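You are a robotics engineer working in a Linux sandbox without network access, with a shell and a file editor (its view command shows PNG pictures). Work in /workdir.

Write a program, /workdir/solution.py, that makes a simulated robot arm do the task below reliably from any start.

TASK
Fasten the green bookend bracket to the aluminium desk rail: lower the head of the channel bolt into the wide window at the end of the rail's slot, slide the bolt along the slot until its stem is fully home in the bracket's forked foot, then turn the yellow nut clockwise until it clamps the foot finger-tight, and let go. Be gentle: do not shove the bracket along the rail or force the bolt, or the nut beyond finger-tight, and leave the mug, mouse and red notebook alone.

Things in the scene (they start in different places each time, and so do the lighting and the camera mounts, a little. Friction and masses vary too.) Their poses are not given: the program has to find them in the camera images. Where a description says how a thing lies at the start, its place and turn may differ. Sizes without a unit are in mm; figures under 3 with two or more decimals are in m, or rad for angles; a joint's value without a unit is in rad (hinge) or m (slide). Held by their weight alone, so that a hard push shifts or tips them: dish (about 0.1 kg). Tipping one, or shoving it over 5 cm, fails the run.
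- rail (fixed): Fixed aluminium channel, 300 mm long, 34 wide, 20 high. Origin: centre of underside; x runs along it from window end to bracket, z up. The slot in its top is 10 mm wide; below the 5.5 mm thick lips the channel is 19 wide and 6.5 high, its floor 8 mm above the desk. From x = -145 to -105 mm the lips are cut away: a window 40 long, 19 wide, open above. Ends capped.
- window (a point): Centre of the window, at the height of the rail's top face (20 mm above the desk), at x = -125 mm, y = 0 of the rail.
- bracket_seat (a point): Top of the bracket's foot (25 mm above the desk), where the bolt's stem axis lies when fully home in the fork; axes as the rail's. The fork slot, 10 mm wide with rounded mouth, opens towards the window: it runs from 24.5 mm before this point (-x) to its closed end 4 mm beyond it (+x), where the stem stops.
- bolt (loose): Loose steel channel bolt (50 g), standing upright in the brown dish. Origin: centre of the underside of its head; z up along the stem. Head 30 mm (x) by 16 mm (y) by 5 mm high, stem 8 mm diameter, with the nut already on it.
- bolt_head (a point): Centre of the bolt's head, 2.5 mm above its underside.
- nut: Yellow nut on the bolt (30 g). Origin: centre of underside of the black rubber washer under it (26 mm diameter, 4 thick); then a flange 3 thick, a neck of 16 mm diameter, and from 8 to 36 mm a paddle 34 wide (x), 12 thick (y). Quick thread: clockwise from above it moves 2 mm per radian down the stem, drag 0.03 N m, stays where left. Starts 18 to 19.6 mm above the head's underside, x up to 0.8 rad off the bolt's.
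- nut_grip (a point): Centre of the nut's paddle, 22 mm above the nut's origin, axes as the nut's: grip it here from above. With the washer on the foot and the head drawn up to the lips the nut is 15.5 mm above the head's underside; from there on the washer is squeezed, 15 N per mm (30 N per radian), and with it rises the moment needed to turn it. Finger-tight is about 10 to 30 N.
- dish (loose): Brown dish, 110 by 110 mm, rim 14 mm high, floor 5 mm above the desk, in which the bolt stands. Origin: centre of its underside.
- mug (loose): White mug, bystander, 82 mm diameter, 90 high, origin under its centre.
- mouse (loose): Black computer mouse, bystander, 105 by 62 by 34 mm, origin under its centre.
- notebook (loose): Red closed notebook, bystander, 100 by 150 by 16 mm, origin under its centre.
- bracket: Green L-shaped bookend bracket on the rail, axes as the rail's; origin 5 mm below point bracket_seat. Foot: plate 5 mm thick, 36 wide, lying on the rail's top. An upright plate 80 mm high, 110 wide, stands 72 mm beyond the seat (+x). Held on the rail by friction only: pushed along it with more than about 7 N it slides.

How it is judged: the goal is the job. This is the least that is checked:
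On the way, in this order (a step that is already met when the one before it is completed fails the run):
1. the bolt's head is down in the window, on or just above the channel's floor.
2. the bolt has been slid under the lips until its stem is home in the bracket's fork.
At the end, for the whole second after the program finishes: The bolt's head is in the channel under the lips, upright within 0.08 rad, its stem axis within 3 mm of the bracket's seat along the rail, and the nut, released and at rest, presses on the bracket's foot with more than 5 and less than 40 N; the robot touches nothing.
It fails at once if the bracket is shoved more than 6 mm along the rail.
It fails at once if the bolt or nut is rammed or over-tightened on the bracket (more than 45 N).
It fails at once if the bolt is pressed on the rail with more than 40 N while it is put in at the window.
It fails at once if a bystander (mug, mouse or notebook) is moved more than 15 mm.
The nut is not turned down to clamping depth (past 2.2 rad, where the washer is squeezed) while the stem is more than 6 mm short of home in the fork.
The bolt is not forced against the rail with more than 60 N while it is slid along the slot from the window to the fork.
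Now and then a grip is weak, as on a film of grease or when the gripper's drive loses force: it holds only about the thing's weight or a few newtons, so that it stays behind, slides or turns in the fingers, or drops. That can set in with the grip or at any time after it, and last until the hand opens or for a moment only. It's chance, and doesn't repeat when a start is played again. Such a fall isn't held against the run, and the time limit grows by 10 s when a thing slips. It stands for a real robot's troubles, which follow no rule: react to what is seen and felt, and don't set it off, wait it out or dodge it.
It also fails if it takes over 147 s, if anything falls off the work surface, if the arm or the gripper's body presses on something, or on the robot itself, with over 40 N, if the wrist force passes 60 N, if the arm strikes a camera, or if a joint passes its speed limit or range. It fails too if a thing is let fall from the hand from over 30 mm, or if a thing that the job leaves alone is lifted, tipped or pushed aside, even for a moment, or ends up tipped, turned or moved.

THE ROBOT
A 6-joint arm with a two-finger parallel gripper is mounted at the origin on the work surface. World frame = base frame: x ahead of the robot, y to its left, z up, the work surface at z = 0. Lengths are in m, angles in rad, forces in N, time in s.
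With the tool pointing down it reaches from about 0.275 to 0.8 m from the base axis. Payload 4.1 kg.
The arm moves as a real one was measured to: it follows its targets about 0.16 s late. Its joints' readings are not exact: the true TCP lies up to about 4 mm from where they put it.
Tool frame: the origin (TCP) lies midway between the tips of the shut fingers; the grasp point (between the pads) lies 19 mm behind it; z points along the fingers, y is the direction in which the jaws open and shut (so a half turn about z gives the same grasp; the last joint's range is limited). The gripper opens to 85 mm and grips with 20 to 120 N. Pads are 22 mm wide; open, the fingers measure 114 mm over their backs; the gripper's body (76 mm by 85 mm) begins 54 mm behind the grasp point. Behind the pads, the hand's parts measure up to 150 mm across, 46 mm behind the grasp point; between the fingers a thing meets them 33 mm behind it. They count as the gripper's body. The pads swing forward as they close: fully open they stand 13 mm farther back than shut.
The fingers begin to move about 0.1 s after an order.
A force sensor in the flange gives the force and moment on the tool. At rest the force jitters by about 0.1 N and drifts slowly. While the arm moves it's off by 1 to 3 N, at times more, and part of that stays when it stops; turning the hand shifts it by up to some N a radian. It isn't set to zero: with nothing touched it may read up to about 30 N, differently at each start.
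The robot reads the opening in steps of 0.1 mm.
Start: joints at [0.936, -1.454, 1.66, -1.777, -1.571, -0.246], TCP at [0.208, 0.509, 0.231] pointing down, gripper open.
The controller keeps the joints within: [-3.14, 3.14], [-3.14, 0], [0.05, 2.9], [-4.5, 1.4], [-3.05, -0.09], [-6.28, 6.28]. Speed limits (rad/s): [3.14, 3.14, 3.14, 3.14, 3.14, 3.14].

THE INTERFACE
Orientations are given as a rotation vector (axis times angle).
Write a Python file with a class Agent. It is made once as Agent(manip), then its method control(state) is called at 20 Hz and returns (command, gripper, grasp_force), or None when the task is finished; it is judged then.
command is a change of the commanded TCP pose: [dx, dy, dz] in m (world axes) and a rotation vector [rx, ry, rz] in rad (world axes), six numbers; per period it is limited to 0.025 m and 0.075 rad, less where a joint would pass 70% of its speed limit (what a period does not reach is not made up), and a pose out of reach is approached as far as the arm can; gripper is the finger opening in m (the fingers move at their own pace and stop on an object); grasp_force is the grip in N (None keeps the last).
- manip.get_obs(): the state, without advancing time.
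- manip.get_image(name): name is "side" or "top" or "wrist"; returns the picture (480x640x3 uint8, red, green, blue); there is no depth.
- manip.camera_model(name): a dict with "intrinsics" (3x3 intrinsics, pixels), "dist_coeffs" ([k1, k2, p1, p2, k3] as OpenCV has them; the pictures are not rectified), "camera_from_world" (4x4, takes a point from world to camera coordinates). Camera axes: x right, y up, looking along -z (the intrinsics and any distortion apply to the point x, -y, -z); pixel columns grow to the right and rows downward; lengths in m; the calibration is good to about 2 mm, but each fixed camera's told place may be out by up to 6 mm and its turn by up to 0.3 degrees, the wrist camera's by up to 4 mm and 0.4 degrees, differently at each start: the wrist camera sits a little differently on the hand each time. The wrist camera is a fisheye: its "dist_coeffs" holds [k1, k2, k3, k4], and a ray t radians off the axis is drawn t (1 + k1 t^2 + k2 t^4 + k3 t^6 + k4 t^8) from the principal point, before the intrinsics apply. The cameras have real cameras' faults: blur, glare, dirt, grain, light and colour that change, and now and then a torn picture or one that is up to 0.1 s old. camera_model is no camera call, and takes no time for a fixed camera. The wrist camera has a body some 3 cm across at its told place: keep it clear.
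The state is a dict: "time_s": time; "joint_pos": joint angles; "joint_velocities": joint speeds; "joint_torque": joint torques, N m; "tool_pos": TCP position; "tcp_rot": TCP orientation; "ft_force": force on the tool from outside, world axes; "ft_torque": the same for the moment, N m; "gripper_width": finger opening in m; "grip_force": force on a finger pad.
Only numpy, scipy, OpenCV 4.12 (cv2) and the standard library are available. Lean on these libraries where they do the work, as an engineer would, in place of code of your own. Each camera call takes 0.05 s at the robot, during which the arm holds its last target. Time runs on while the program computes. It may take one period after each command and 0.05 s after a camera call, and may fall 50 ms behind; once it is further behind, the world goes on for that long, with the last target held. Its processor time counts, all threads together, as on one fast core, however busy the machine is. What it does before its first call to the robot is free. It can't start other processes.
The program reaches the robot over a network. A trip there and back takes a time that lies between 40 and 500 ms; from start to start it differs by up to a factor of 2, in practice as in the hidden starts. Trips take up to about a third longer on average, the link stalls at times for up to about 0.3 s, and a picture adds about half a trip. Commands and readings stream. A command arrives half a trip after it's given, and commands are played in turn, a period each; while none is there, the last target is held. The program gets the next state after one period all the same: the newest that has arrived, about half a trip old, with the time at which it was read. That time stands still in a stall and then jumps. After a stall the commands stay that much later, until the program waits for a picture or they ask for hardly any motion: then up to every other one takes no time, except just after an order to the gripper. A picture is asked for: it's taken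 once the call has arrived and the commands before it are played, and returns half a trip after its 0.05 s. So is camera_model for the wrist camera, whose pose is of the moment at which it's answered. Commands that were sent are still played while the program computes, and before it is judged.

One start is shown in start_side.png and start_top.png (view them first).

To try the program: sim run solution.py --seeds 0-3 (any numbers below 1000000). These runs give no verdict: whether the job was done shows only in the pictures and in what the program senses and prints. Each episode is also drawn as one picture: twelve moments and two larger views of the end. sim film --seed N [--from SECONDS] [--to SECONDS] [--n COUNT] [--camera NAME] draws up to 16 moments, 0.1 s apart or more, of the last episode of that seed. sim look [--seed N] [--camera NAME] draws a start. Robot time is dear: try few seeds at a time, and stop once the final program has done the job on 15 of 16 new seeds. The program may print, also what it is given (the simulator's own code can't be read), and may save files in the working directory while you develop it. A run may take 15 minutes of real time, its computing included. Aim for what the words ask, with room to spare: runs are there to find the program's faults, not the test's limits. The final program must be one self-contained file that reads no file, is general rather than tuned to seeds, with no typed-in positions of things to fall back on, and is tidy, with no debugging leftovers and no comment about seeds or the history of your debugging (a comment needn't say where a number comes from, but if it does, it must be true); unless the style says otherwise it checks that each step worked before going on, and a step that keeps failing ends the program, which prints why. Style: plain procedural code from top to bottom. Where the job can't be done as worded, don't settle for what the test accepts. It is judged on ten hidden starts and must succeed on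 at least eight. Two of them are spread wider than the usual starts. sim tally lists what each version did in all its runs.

View /workdir/start_side.png

View /workdir/start_top.png

```bash
cd /workdir; ls -la; sim --help; sim run --help; sim look --help; sim film --help; nproc; python3 -c "import cv2,scipy,numpy;print(cv2.__version__,scipy.__version__,numpy.__version__)"
```

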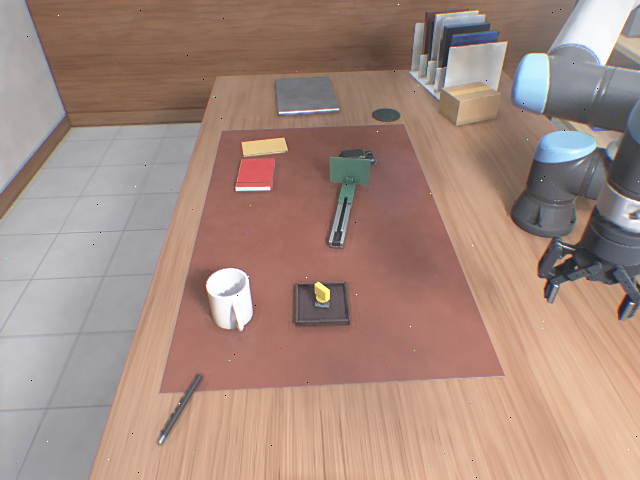

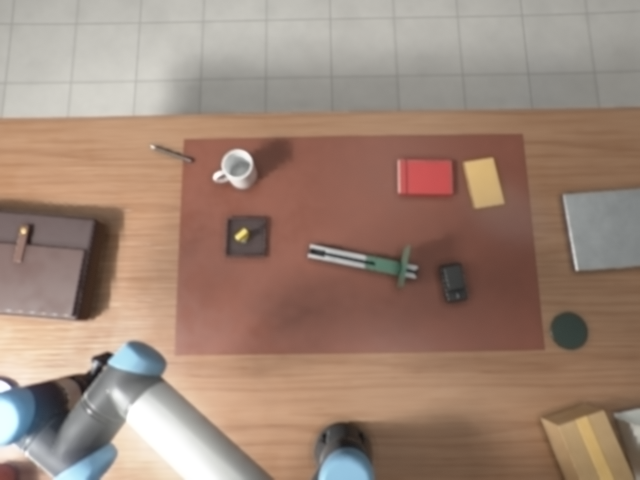

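```text
total 672
drwxr-xr-x  3 agent agent   4096 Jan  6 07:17 .
drwxr-xr-x 23 root  root    4096 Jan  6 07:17 ..
drwxr-xr-x  2 agent agent   4096 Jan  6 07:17 pics
-rw-r--r--  1 agent agent 405152 Jan  1  1970 start_side.png
-rw-r--r--  1 agent agent 267485 Jan  1  1970 start_top.png
usage: sim [-h] {run,look,film,tally} ...

positional arguments:
  {run,look,film,tally}

options:
  -h, --help            show this help message and exit
usage: sim run [-h] [--seeds SEEDS] [--film] program

positional arguments:
  program

options:
  -h, --help     show this help message and exit
  --seeds SEEDS
  --film
usage: sim look [-h] [--seed SEED] [--camera CAMERA]

options:
  -h, --help       show this help message and exit
  --seed SEED
  --camera CAMERA
usage: sim film [-h] [--seed SEED] [--from START] [--to STOP] [--n N]
                [--camera CAMERA]

options:
  -h, --help       show this help message and exit
  --seed SEED
  --from START
  --to STOP
  --n N
  --camera CAMERA
4
4.12.0 1.16.1 2.3.5
```

```bash
cd /workdir; for s in 1 2 3 4 5 6; do sim look --seed $s --camera top; done; sim look --seed 1 --camera wrist; sim look --seed 1; ls pics; sim tally
```

```text
picture: /workdir/pics/look_1.png
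picture: /workdir/pics/look_2.png
picture: /workdir/pics/look_3.png
picture: /workdir/pics/look_4.png
picture: /workdir/pics/look_5.png
picture: /workdir/pics/look_6.png
picture: /workdir/pics/look_7.png
picture: /workdir/pics/look_8.png
look_1.png
look_2.png
look_3.png
look_4.png
look_5.png
look_6.png
look_7.png
look_8.png
no runs yet
```

```bash
cd /workdir; python3 -c "
import cv2,numpy as np
im=[cv2.imread(f'pics/look_{i}.png') for i in range(1,9)]
print([i.shape for i in im])
cv2.imwrite('m.png',np.vstack([np.hstack(im[:3]),np.hstack(im[3:6])]))"
```

View /workdir/m.png

View /workdir/pics/look_7.png

```text
[(480, 640, 3), (480, 640, 3), (480, 640, 3), (480, 640, 3), (480, 640, 3), (480, 640, 3), (480, 640, 3), (480, 640, 3)]
```

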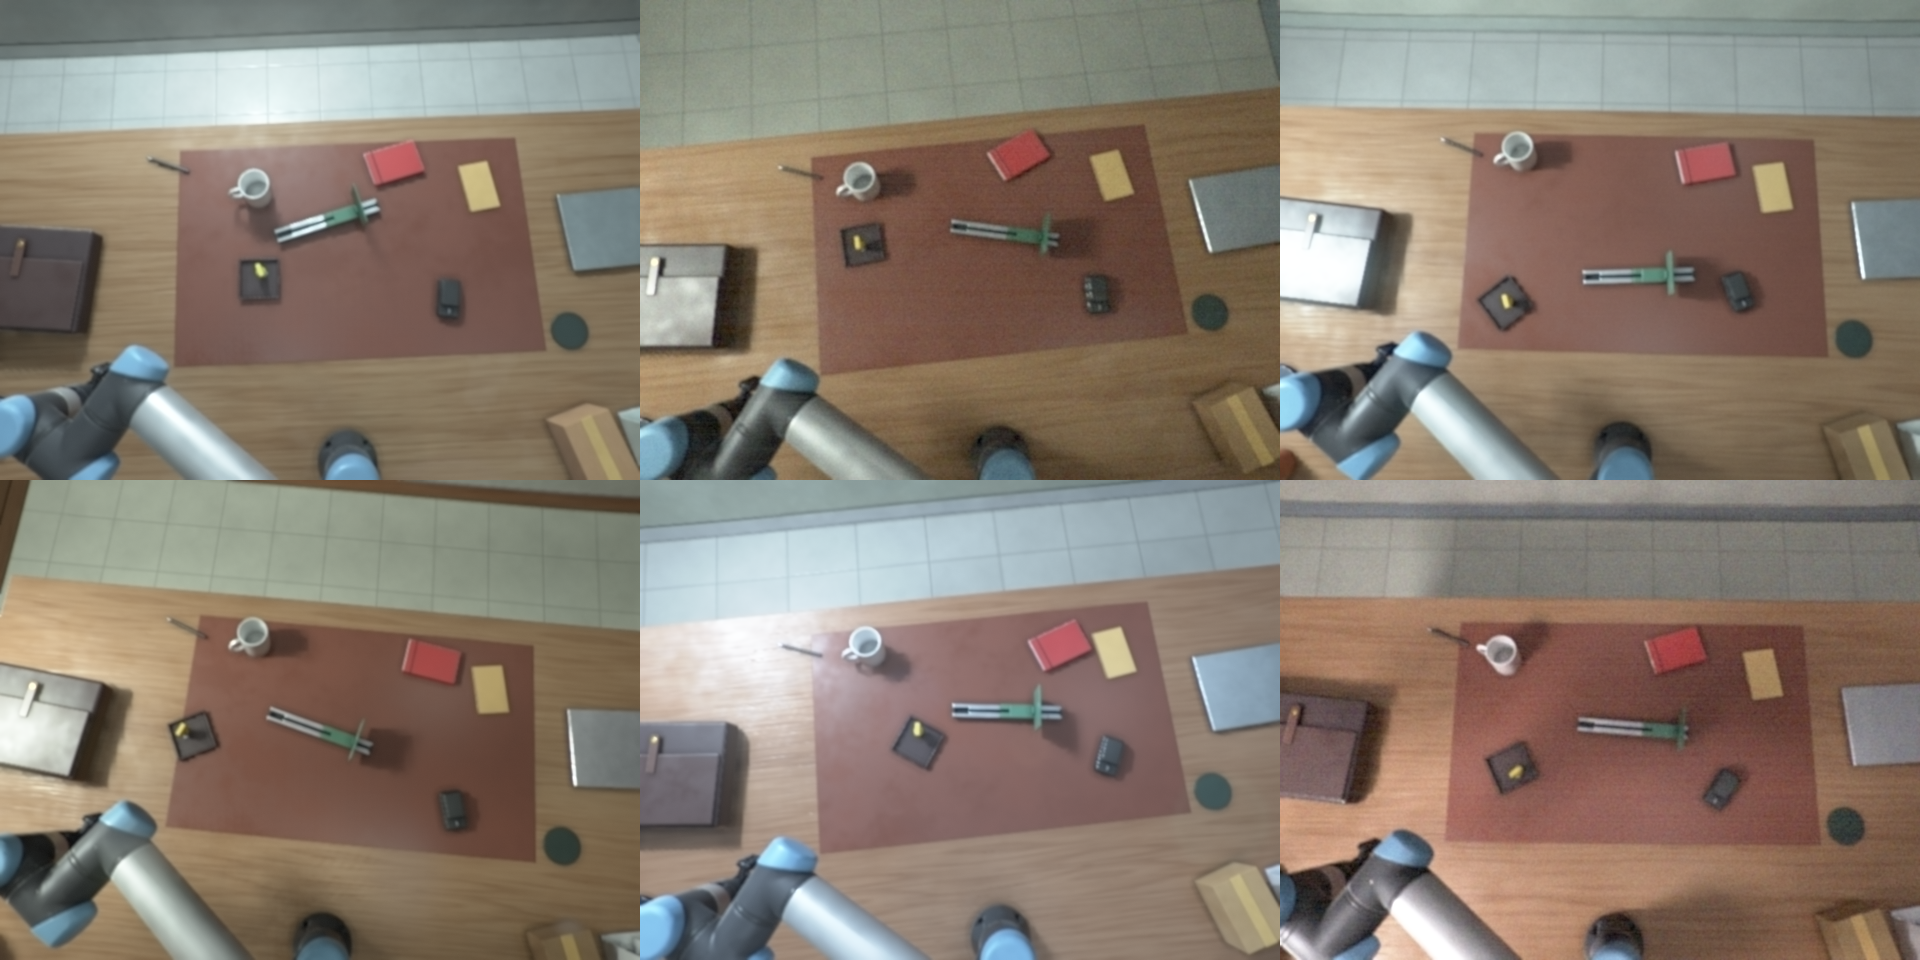

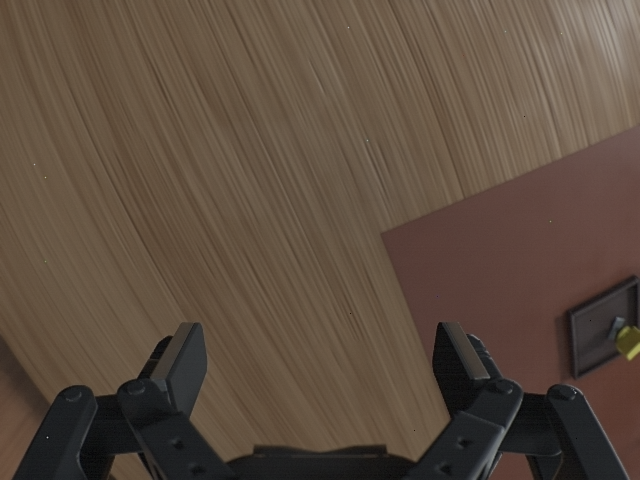

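```bash
cd /workdir; mkdir -p d; cat > p0.py <<'E'
import numpy as np, cv2, pickle, time
np.set_printoptions(precision=4,suppress=True,linewidth=150)
class Agent:
    def __init__(s,m):
        s.m=m; s.n=0
    def control(s,st):
        m=s.m
        print(st)
        D={}
        for c in ['top','side','wrist']:
            D[c]=(m.get_image(c),m.camera_model(c)); print(c,D[c][1], m.get_obs()['time_s'])
        pickle.dump((st,D),open('/workdir/d/p0.pkl','wb'))
        return None
E
sim run p0.py --seeds 1; ls d
```

```text
seed 1: ran (3.82 s)
  peaks (forces smoothed over 0.04 s; joint_speed as a share of its limit): {'wrist_N': 0.02, 'joint_speed': 0.0}
  printed:
    {'time_s': 0.0, 'joint_pos': array([ 0.9359, -1.4535,  1.66  , -1.7773, -1.5708, -0.2461]), 'joint_velocities': array([-0.0006,  0.0007, -0.0028,  0.0002,  0.0037,  0.0024]), 'joint_torque': array([  0.0625, -27.9835, -22.6208,  -2.5619,   0.0391,   0.0564]), 'tool_pos': array([0.2085, 0.5089, 0.2313]), 'tcp_rot': array([-2.6087, -1.7505, -0.    ]), 'ft_force': array([ 0.6511, -5.0272, -2.1668]), 'ft_torque': array([-0.0431,  0.0269, -0.0582]), 'grip_force': 0.0, 'gripper_width': 0.08544600000000001}
    top {'intrinsics': array([[436.0267,   0.    , 319.5   ],
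           [  0.    , 436.0267, 239.5   ],
           [  0.    ,   0.    ,   1.    ]]), 'dist_coeffs': array([-0.05,  0.06,  0.  ,  0.  ,  0.  ]), 'camera_from_world': array([[-0.0406, -0.9991, -0.0095,  0.079 ],
           [ 0.9767, -0.0417,  0.2103, -0.5608],
           [-0.2105, -0.0007,  0.9776, -1.1047],
           [ 0.    ,  0.    ,  0.    ,  1.    ]])} 0.4583
    side {'intrinsics': array([[489.59,   0.  , 316.41],
           [  0.  , 489.59, 217.19],
           [  0.  ,   0.  ,   1.  ]]), 'dist_coeffs': array([0., 0., 0., 0., 0.]), 'camera_from_world': array([[-0.9988,  0.0448, -0.0176,  0.5625],
           [-0.0412, -0.6055,  0.7948,  0.01  ],
           [ 0.025 ,  0.7946,  0.6066, -1.246 ],
           [ 0.    ,  0.    ,  0.    ,  1.    ]])} 1.1333
    wrist {'intrinsics': array([[419.3,   0. , 319.5],
           [  0. , 419. , 239.5],
           [  0. ,   0. ,   1. ]]), 'dist_coeffs': array([-0.012,  0.   ,  0.   ,  0.   ]), 'camera_from_world': array([[ 0.9251, -0.3796,  0.0011,  0.0021],
           [ 0.3601,  0.8766, -0.3193, -0.479 ],
           [ 0.1203,  0.2957,  0.9477, -0.5561],
           [ 0.    ,  0.    ,  0.    ,  1.    ]])} 2.3083
1 run
p0.pkl
```

```bash
cd /workdir; python3 -c "
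import pickle,numpy as np
from scipy.spatial.transform import Rotation as R
np.set_printoptions(precision=4,suppress=True)
st,D=pickle.load(open('d/p0.pkl','rb'))
T=np.eye(4);T[:3,:3]=R.from_rotvec(st['tcp_rot']).as_matrix();T[:3,3]=st['tool_pos']
print(T)
print(np.linalg.inv(T)@np.linalg.inv(D['wrist'][1]['camera_from_world']))
for c in D: print(c,np.linalg.inv(D[c][1]['camera_from_world'])[:3,3])
"
```

```text
[[ 0.3791  0.9254  0.      0.2085]
 [ 0.9254 -0.3791  0.      0.5089]
 [ 0.      0.     -1.      0.2313]
 [ 0.      0.      0.      1.    ]]
[[-0.0006  0.9477  0.3193  0.0815]
 [ 1.      0.0009 -0.0008 -0.0021]
 [-0.001   0.3193 -0.9477 -0.1427]
 [ 0.      0.      0.      1.    ]]
top [0.3184 0.0548 1.1987]
side [0.5934 0.9709 0.7578]
wrist [0.2374 0.5852 0.374 ]
```

```bash
cd /workdir; for s in 7 8 9 10 11 12 13 14 15 16 17 18; do sim look --seed $s --camera top; done >/dev/null; python3 -c "
import cv2,numpy as np
im=[cv2.imread(f'pics/look_{i}.png')[90:400,120:600] for i in range(9,21)]
cv2.imwrite('m.png',np.vstack([np.hstack(im[i:i+4]) for i in (0,4,8)]))"
```

View /workdir/m.png

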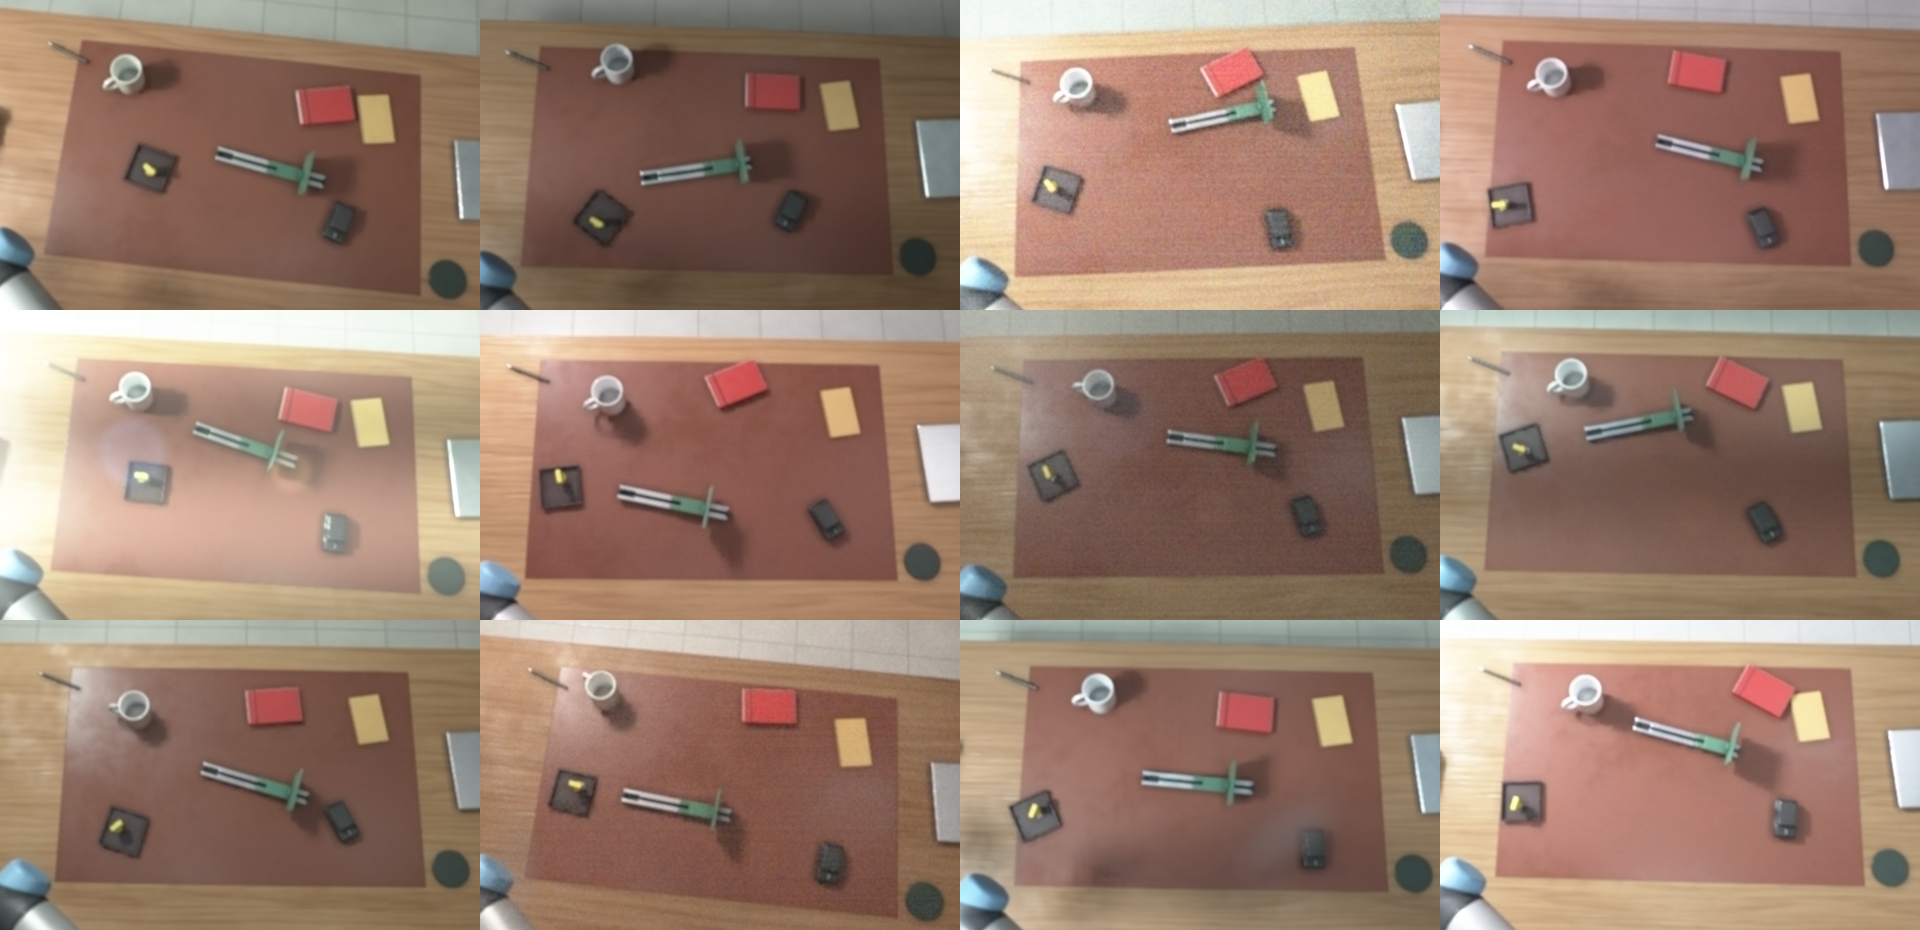

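```bash
cd /workdir; cat > base.py <<'E'
import cv2
import numpy as np
from scipy.optimize import least_squares
from scipy.spatial.transform import Rotation

MM = 1e-3
DT = 0.05
FLIP = np.diag([1.0, -1.0, -1.0, 1.0])

def frame(pos, rotvec=(0, 0, 0)):
    T = np.eye(4)
    T[:3, :3] = Rotation.from_rotvec(rotvec).as_matrix()
    T[:3, 3] = pos
    return T

def flat(pos, yaw):
    return frame(pos, (0, 0, yaw))

def down(pos, yaw):
    return flat(pos, yaw) @ FLIP

def apply(T, pts):
    return np.asarray(pts, float) @ T[:3, :3].T + T[:3, 3]

def yaw_of(T):
    return np.arctan2(T[1, 0], T[0, 0])

def wrap(a, period=2*np.pi):
    return (a + period / 2) % period - period / 2

def project(cam, T, pts):
    p = apply(FLIP @ T, pts).reshape(-1, 1, 3)
    K, D, zero = cam["intrinsics"], np.asarray(cam["dist_coeffs"], float), np.zeros(3)
    if len(D) == 4:
        return cv2.fisheye.projectPoints(p, zero, zero, K, D)[0][:, 0]
    return cv2.projectPoints(p, zero, zero, K, D)[0][:, 0]

def plan_view(img, cam, T, xs, ys, step):
    nx, ny = round((xs[1]-xs[0])/step/8), round((ys[1]-ys[0])/step/8)
    gx = xs[0] + (np.arange(nx)*8+3.5)*step
    gy = ys[0] + (np.arange(ny)*8+3.5)*step
    X, Y = np.meshgrid(gx, gy)
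    uv = project(cam, T, np.c_[X.ravel(), Y.ravel(), np.zeros(X.size)]).reshape(ny, nx, 2).astype(np.float32)
    uv = cv2.resize(uv, None, fx=8, fy=8)
    return cv2.remap(img, uv, None, cv2.INTER_LINEAR, borderMode=cv2.BORDER_REPLICATE).astype(np.float32)

def ring(r0, r1):
    y, x = np.mgrid[-r1:r1+1, -r1:r1+1]
    k = ((np.hypot(x, y) >= r0) & (np.hypot(x, y) <= r1)).astype(np.float32)
    return k / k.sum()

def survey(img, cam):
    step = 3*MM
    xs, ys = (0.2, 0.872), (-0.6, 0.6)
    v = plan_view(img, cam, cam["camera_from_world"] @ frame((0, 0, 0.035)), xs, ys, step)
    v = cv2.GaussianBlur(v, (0, 0), 1.0)
    r, g, b = cv2.split(v)
    yellow = np.minimum(r, g) - b - np.maximum(r-g, 0)*0.5
    s = yellow - cv2.dilate(yellow, (ring(9, 11) > 0).astype(np.uint8))
    s = np.minimum(s, g - cv2.filter2D(g, -1, ring(8, 14)))
    _, sn, _, p = cv2.minMaxLoc(s)
    nut = np.array([xs[0], ys[0]]) + np.array(p)*step
    green = np.clip(g - np.maximum(r, b), 0, 20)
    cool = (g+b)/2 - r
    best = (-1e9,)
    n = 72
    Y, X = np.mgrid[-n:n+1, -n:n+1]*step
    gs = cv2.filter2D(green, -1, ring(0, 5))
    out=[]
    for _ in range(4):
        _, sg, _, p = cv2.minMaxLoc(gs)
        cv2.circle(gs, p, 25, 0, -1)
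        for a in np.arange(0, 2*np.pi, 0.03):
            c, sn_ = np.cos(a), np.sin(a)
            M = np.array([[c, -sn_, p[0]-60*c+14*sn_], [sn_, c, p[1]-60*sn_-14*c]])
            strip = cv2.warpAffine(g, M, (45, 29), flags=cv2.WARP_INVERSE_MAP | cv2.INTER_LINEAR, borderMode=cv2.BORDER_REPLICATE)
            prof = np.median(strip, 1)
            sc = np.minimum(prof[8:-12]-np.maximum(prof[4:-16], prof[12:-8]), prof[16:-4]-np.maximum(prof[12:-8], prof[20:]) ) if 0 else np.minimum(prof[4:-12]-np.maximum(prof[:-16], prof[8:-8]), prof[12:-4]-np.maximum(prof[8:-8], prof[16:]))
            k = np.argmax(sc)
            if sc[k]*sg > best[0]:
                best = (sc[k]*sg, a, np.array([xs[0], ys[0]]) + (M @ [60, k+8, 1])*step, sg, sc[k])
    return nut, sn, best, v
E
cat > t0.py <<'E'
from base import *
import pickle,time
st,D=pickle.load(open('d/p0.pkl','rb'))
cam=D['top'][1]
out=[]
for i in list(range(1,7))+list(range(9,21)):
    img=cv2.imread(f'pics/look_{i}.png')[...,::-1].copy()
    t=time.time(); nut,sn,best,v=survey(img,cam); print(i,nut,round(sn),np.round(best[1]-2*np.pi,2),best[2],np.round(best[3:]),time.time()-t)
    v=v[...,::-1].astype(np.uint8).copy()
    P=lambda p: tuple(int(x) for x in (p-[0.2,-0.6])/0.003)
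    cv2.circle(v,P(nut),10,(0,0,255)); cv2.line(v,P(best[2]),P(best[2]-0.2*np.array([np.cos(best[1]),np.sin(best[1])])),(255,0,0))
    out.append(v)
cv2.imwrite('m.png',np.vstack([np.hstack(out[:9]),np.hstack(out[9:])]))
E
python3 t0.py
```

View /workdir/m.png

```text
1 [0.494 0.222] 60 -1.3 [ 0.638 -0.012] [16. 81.] 0.077392578125
2 [0.572 0.336] 51 -1.75 [ 0.575 -0.117] [19. 39.] 0.06566119194030762
3 [0.413 0.312] 59 -1.57 [ 0.467 -0.09 ] [17. 59.] 0.06285452842712402
4 [0.56  0.435] 44 -1.96 [0.518 0.006] [20. 48.] 0.06269979476928711
5 [0.548 0.171] 58 -1.63 [ 0.58400584 -0.11381295] [10. 51.] 0.06363844871520996
6 [0.437 0.285] 53 -1.72 [ 0.52703477 -0.1195446 ] [12. 47.] 0.06265997886657715
9 [0.521 0.195] 68 -1.87 [ 0.5   -0.174] [18. 53.] 0.0640711784362793
10 [0.383 0.285] 54 -1.45 [ 0.52097928 -0.05964798] [15. 44.] 0.06302213668823242
11 [0.485 0.357] 57 -1.45 [ 0.67106217 -0.23505606] [20. 56.] 0.06501603126525879
12 [0.434 0.438] 60 -1.87 [ 0.53613612 -0.1821066 ] [14. 60.] 0.06350278854370117
13 [0.527 0.213] 39 -1.99 [ 0.58726366 -0.10977018] [20. 40.] 0.061455726623535156
14 [0.539 0.384] 63 -1.81 [0.443 0.036] [18. 68.] 0.06334424018859863
15 [0.548 0.366] 40 -1.72 [ 0.602 -0.156] [19. 37.] 0.06414198875427246
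16 [0.617 0.387] 52 -1.42 [ 0.68303262 -0.00944123] [17. 42.] 0.06553387641906738
17 [0.425 0.282] 61 -1.87 [ 0.509 -0.147] [18. 48.] 0.06227588653564453
18 [0.539 0.342] 62 -1.81 [0.461 0.021] [20. 65.] 0.0654146671295166
19 [0.47  0.399] 63 -1.69 [ 0.524 -0.081] [15. 54.] 0.0662682056427002
20 [0.491 0.396] 68 -1.87 [ 0.632 -0.156] [20. 62.] 0.06688094139099121
```

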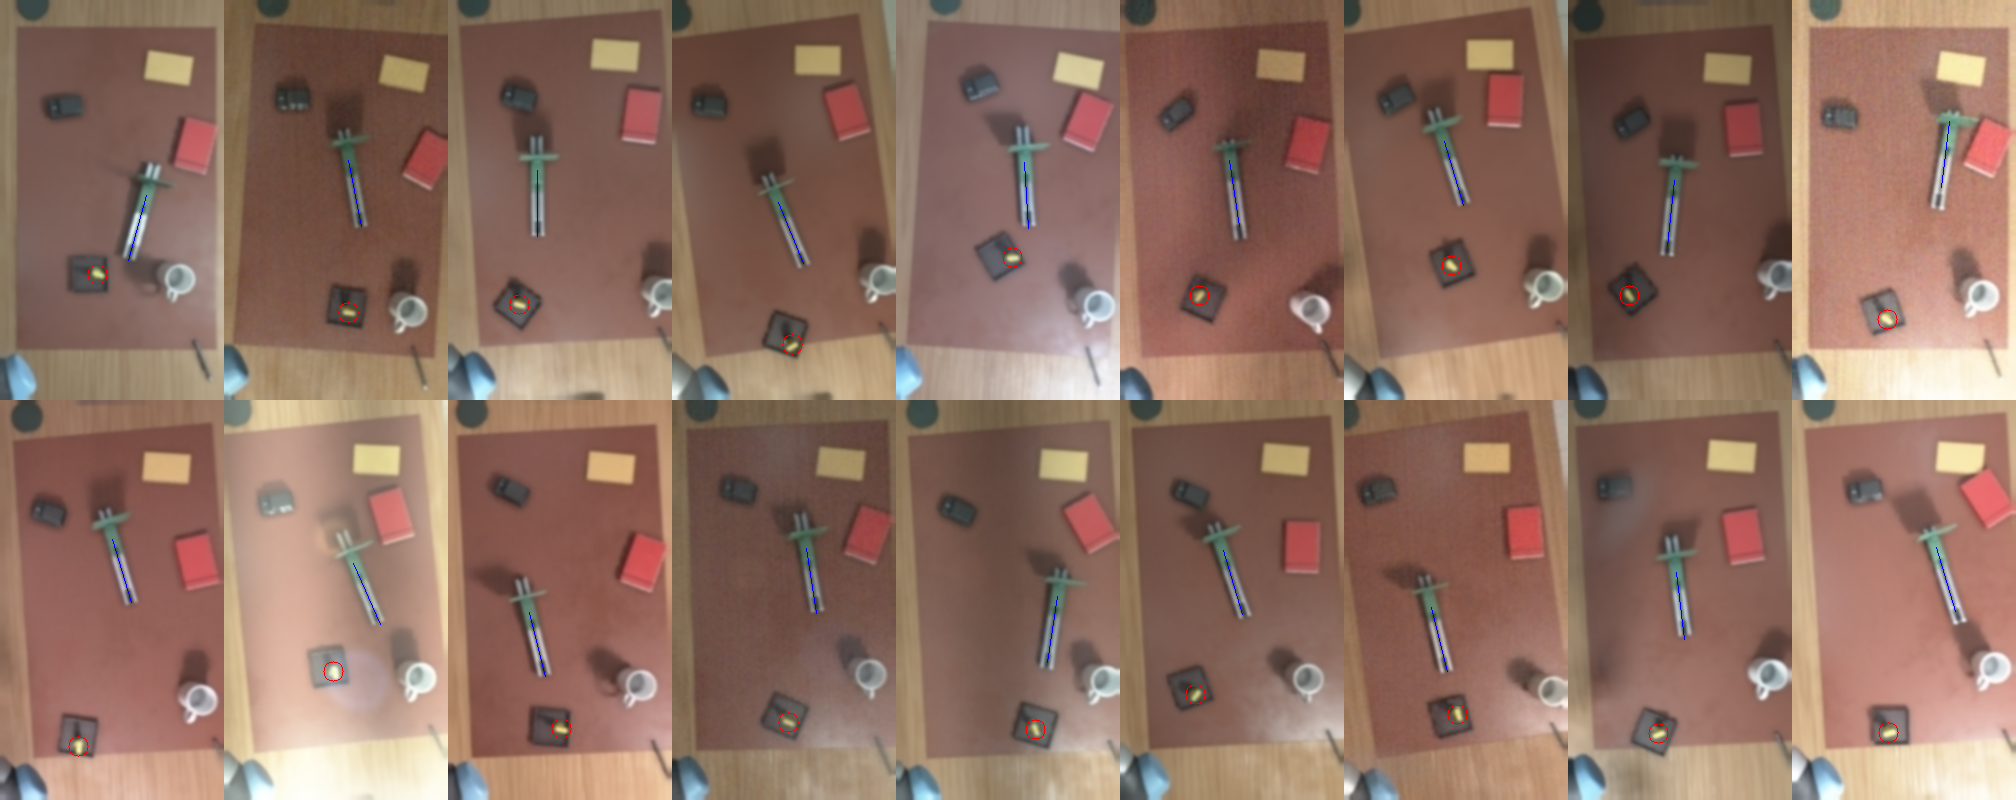

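```bash
cd /workdir; cat > c1.py <<'E'

import pickle,time
np.set_printoptions(precision=4,suppress=True,linewidth=150)
class Agent:
    def __init__(s,m):
        s.m=m; s.g=None; s.log=[]; s.pics=[]
    def control(s,st):
        s.st=st
        if s.g is None:
            s.pos=np.array(st['tool_pos']); s.yaw=yaw_of(frame(st['tool_pos'],st['tcp_rot'])); s.w=0.085; s.g=s.run()
        s.log.append((st,s.pos.copy(),s.yaw))
        return next(s.g,None)
    def move(s,p,yaw,v=0.25):
        d=np.array(p)-s.pos; a=yaw-s.yaw
        n=int(max(np.linalg.norm(d)/v*1.57,abs(a)/1.3*1.57,0.4)/DT)+1
        for k in np.diff((1-np.cos(np.linspace(0,np.pi,n+1)))/2):
            s.pos=s.pos+d*k; s.yaw+=a*k
            yield (np.r_[d*k,0,0,a*k],s.w,None)
    def wait(s,t):
        for _ in range(round(t/DT)): yield (np.zeros(6),s.w,None)
    def pic(s,name):
        yield from s.wait(0.5)
        img=s.m.get_image('wrist'); cam=s.m.camera_model('wrist')
        yield from s.wait(0.1)
        s.pics.append((name,img,cam,s.st,s.pos.copy(),s.yaw))
    def run(s):
        img=s.m.get_image('top'); cam=s.m.camera_model('top')
        nut,_,best,_=survey(img,cam)
        ry=wrap(best[1]); b=best[2]; u=np.array([np.cos(ry),np.sin(ry)])
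        for k in (0,-1,-2):
            yield from s.move([*nut,0.10 if k else 0.12],ry+np.pi+k*np.pi/2)
            yield from s.pic('nut')
        yield from s.move([*nut,0.07],s.yaw)
        yield from s.pic('nut')
        yield from s.move([*nut,0.13],s.yaw)
        for dx,z in ((-0.12,0.14),(-0.18,0.06),(-0.07,0.06)):
            yield from s.move([*(b+u*dx),z],ry)
            yield from s.pic('rail')
        pickle.dump(((img,cam),s.pics,s.log),open('/workdir/d/c1_%d.pkl'%(nut[0]*1000),'wb'))
E
cat base.py c1.py > p1.py; sim run p1.py --seeds 1-3; ls d
```

```text
seed 1: ran (24.22 s, 0.07 s of it while the program computed)
  peaks (forces smoothed over 0.04 s; joint_speed as a share of its limit): {'wrist_N': 1.07, 'joint_speed': 0.41}
seed 2: ran (26.6 s)
  peaks (forces smoothed over 0.04 s; joint_speed as a share of its limit): {'wrist_N': 1.11, 'joint_speed': 0.41}
seed 3: ran (25.25 s, 0.06 s of it while the program computed)
  peaks (forces smoothed over 0.04 s; joint_speed as a share of its limit): {'wrist_N': 1.07, 'joint_speed': 0.41}
seed 1 drawn, picture: /workdir/pics/film_4_1.png
seed 2 drawn, picture: /workdir/pics/film_4_2.png
seed 3 drawn, picture: /workdir/pics/film_4_3.png
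3 run
c1_380.pkl
c1_494.pkl
c1_599.pkl
p0.pkl
```

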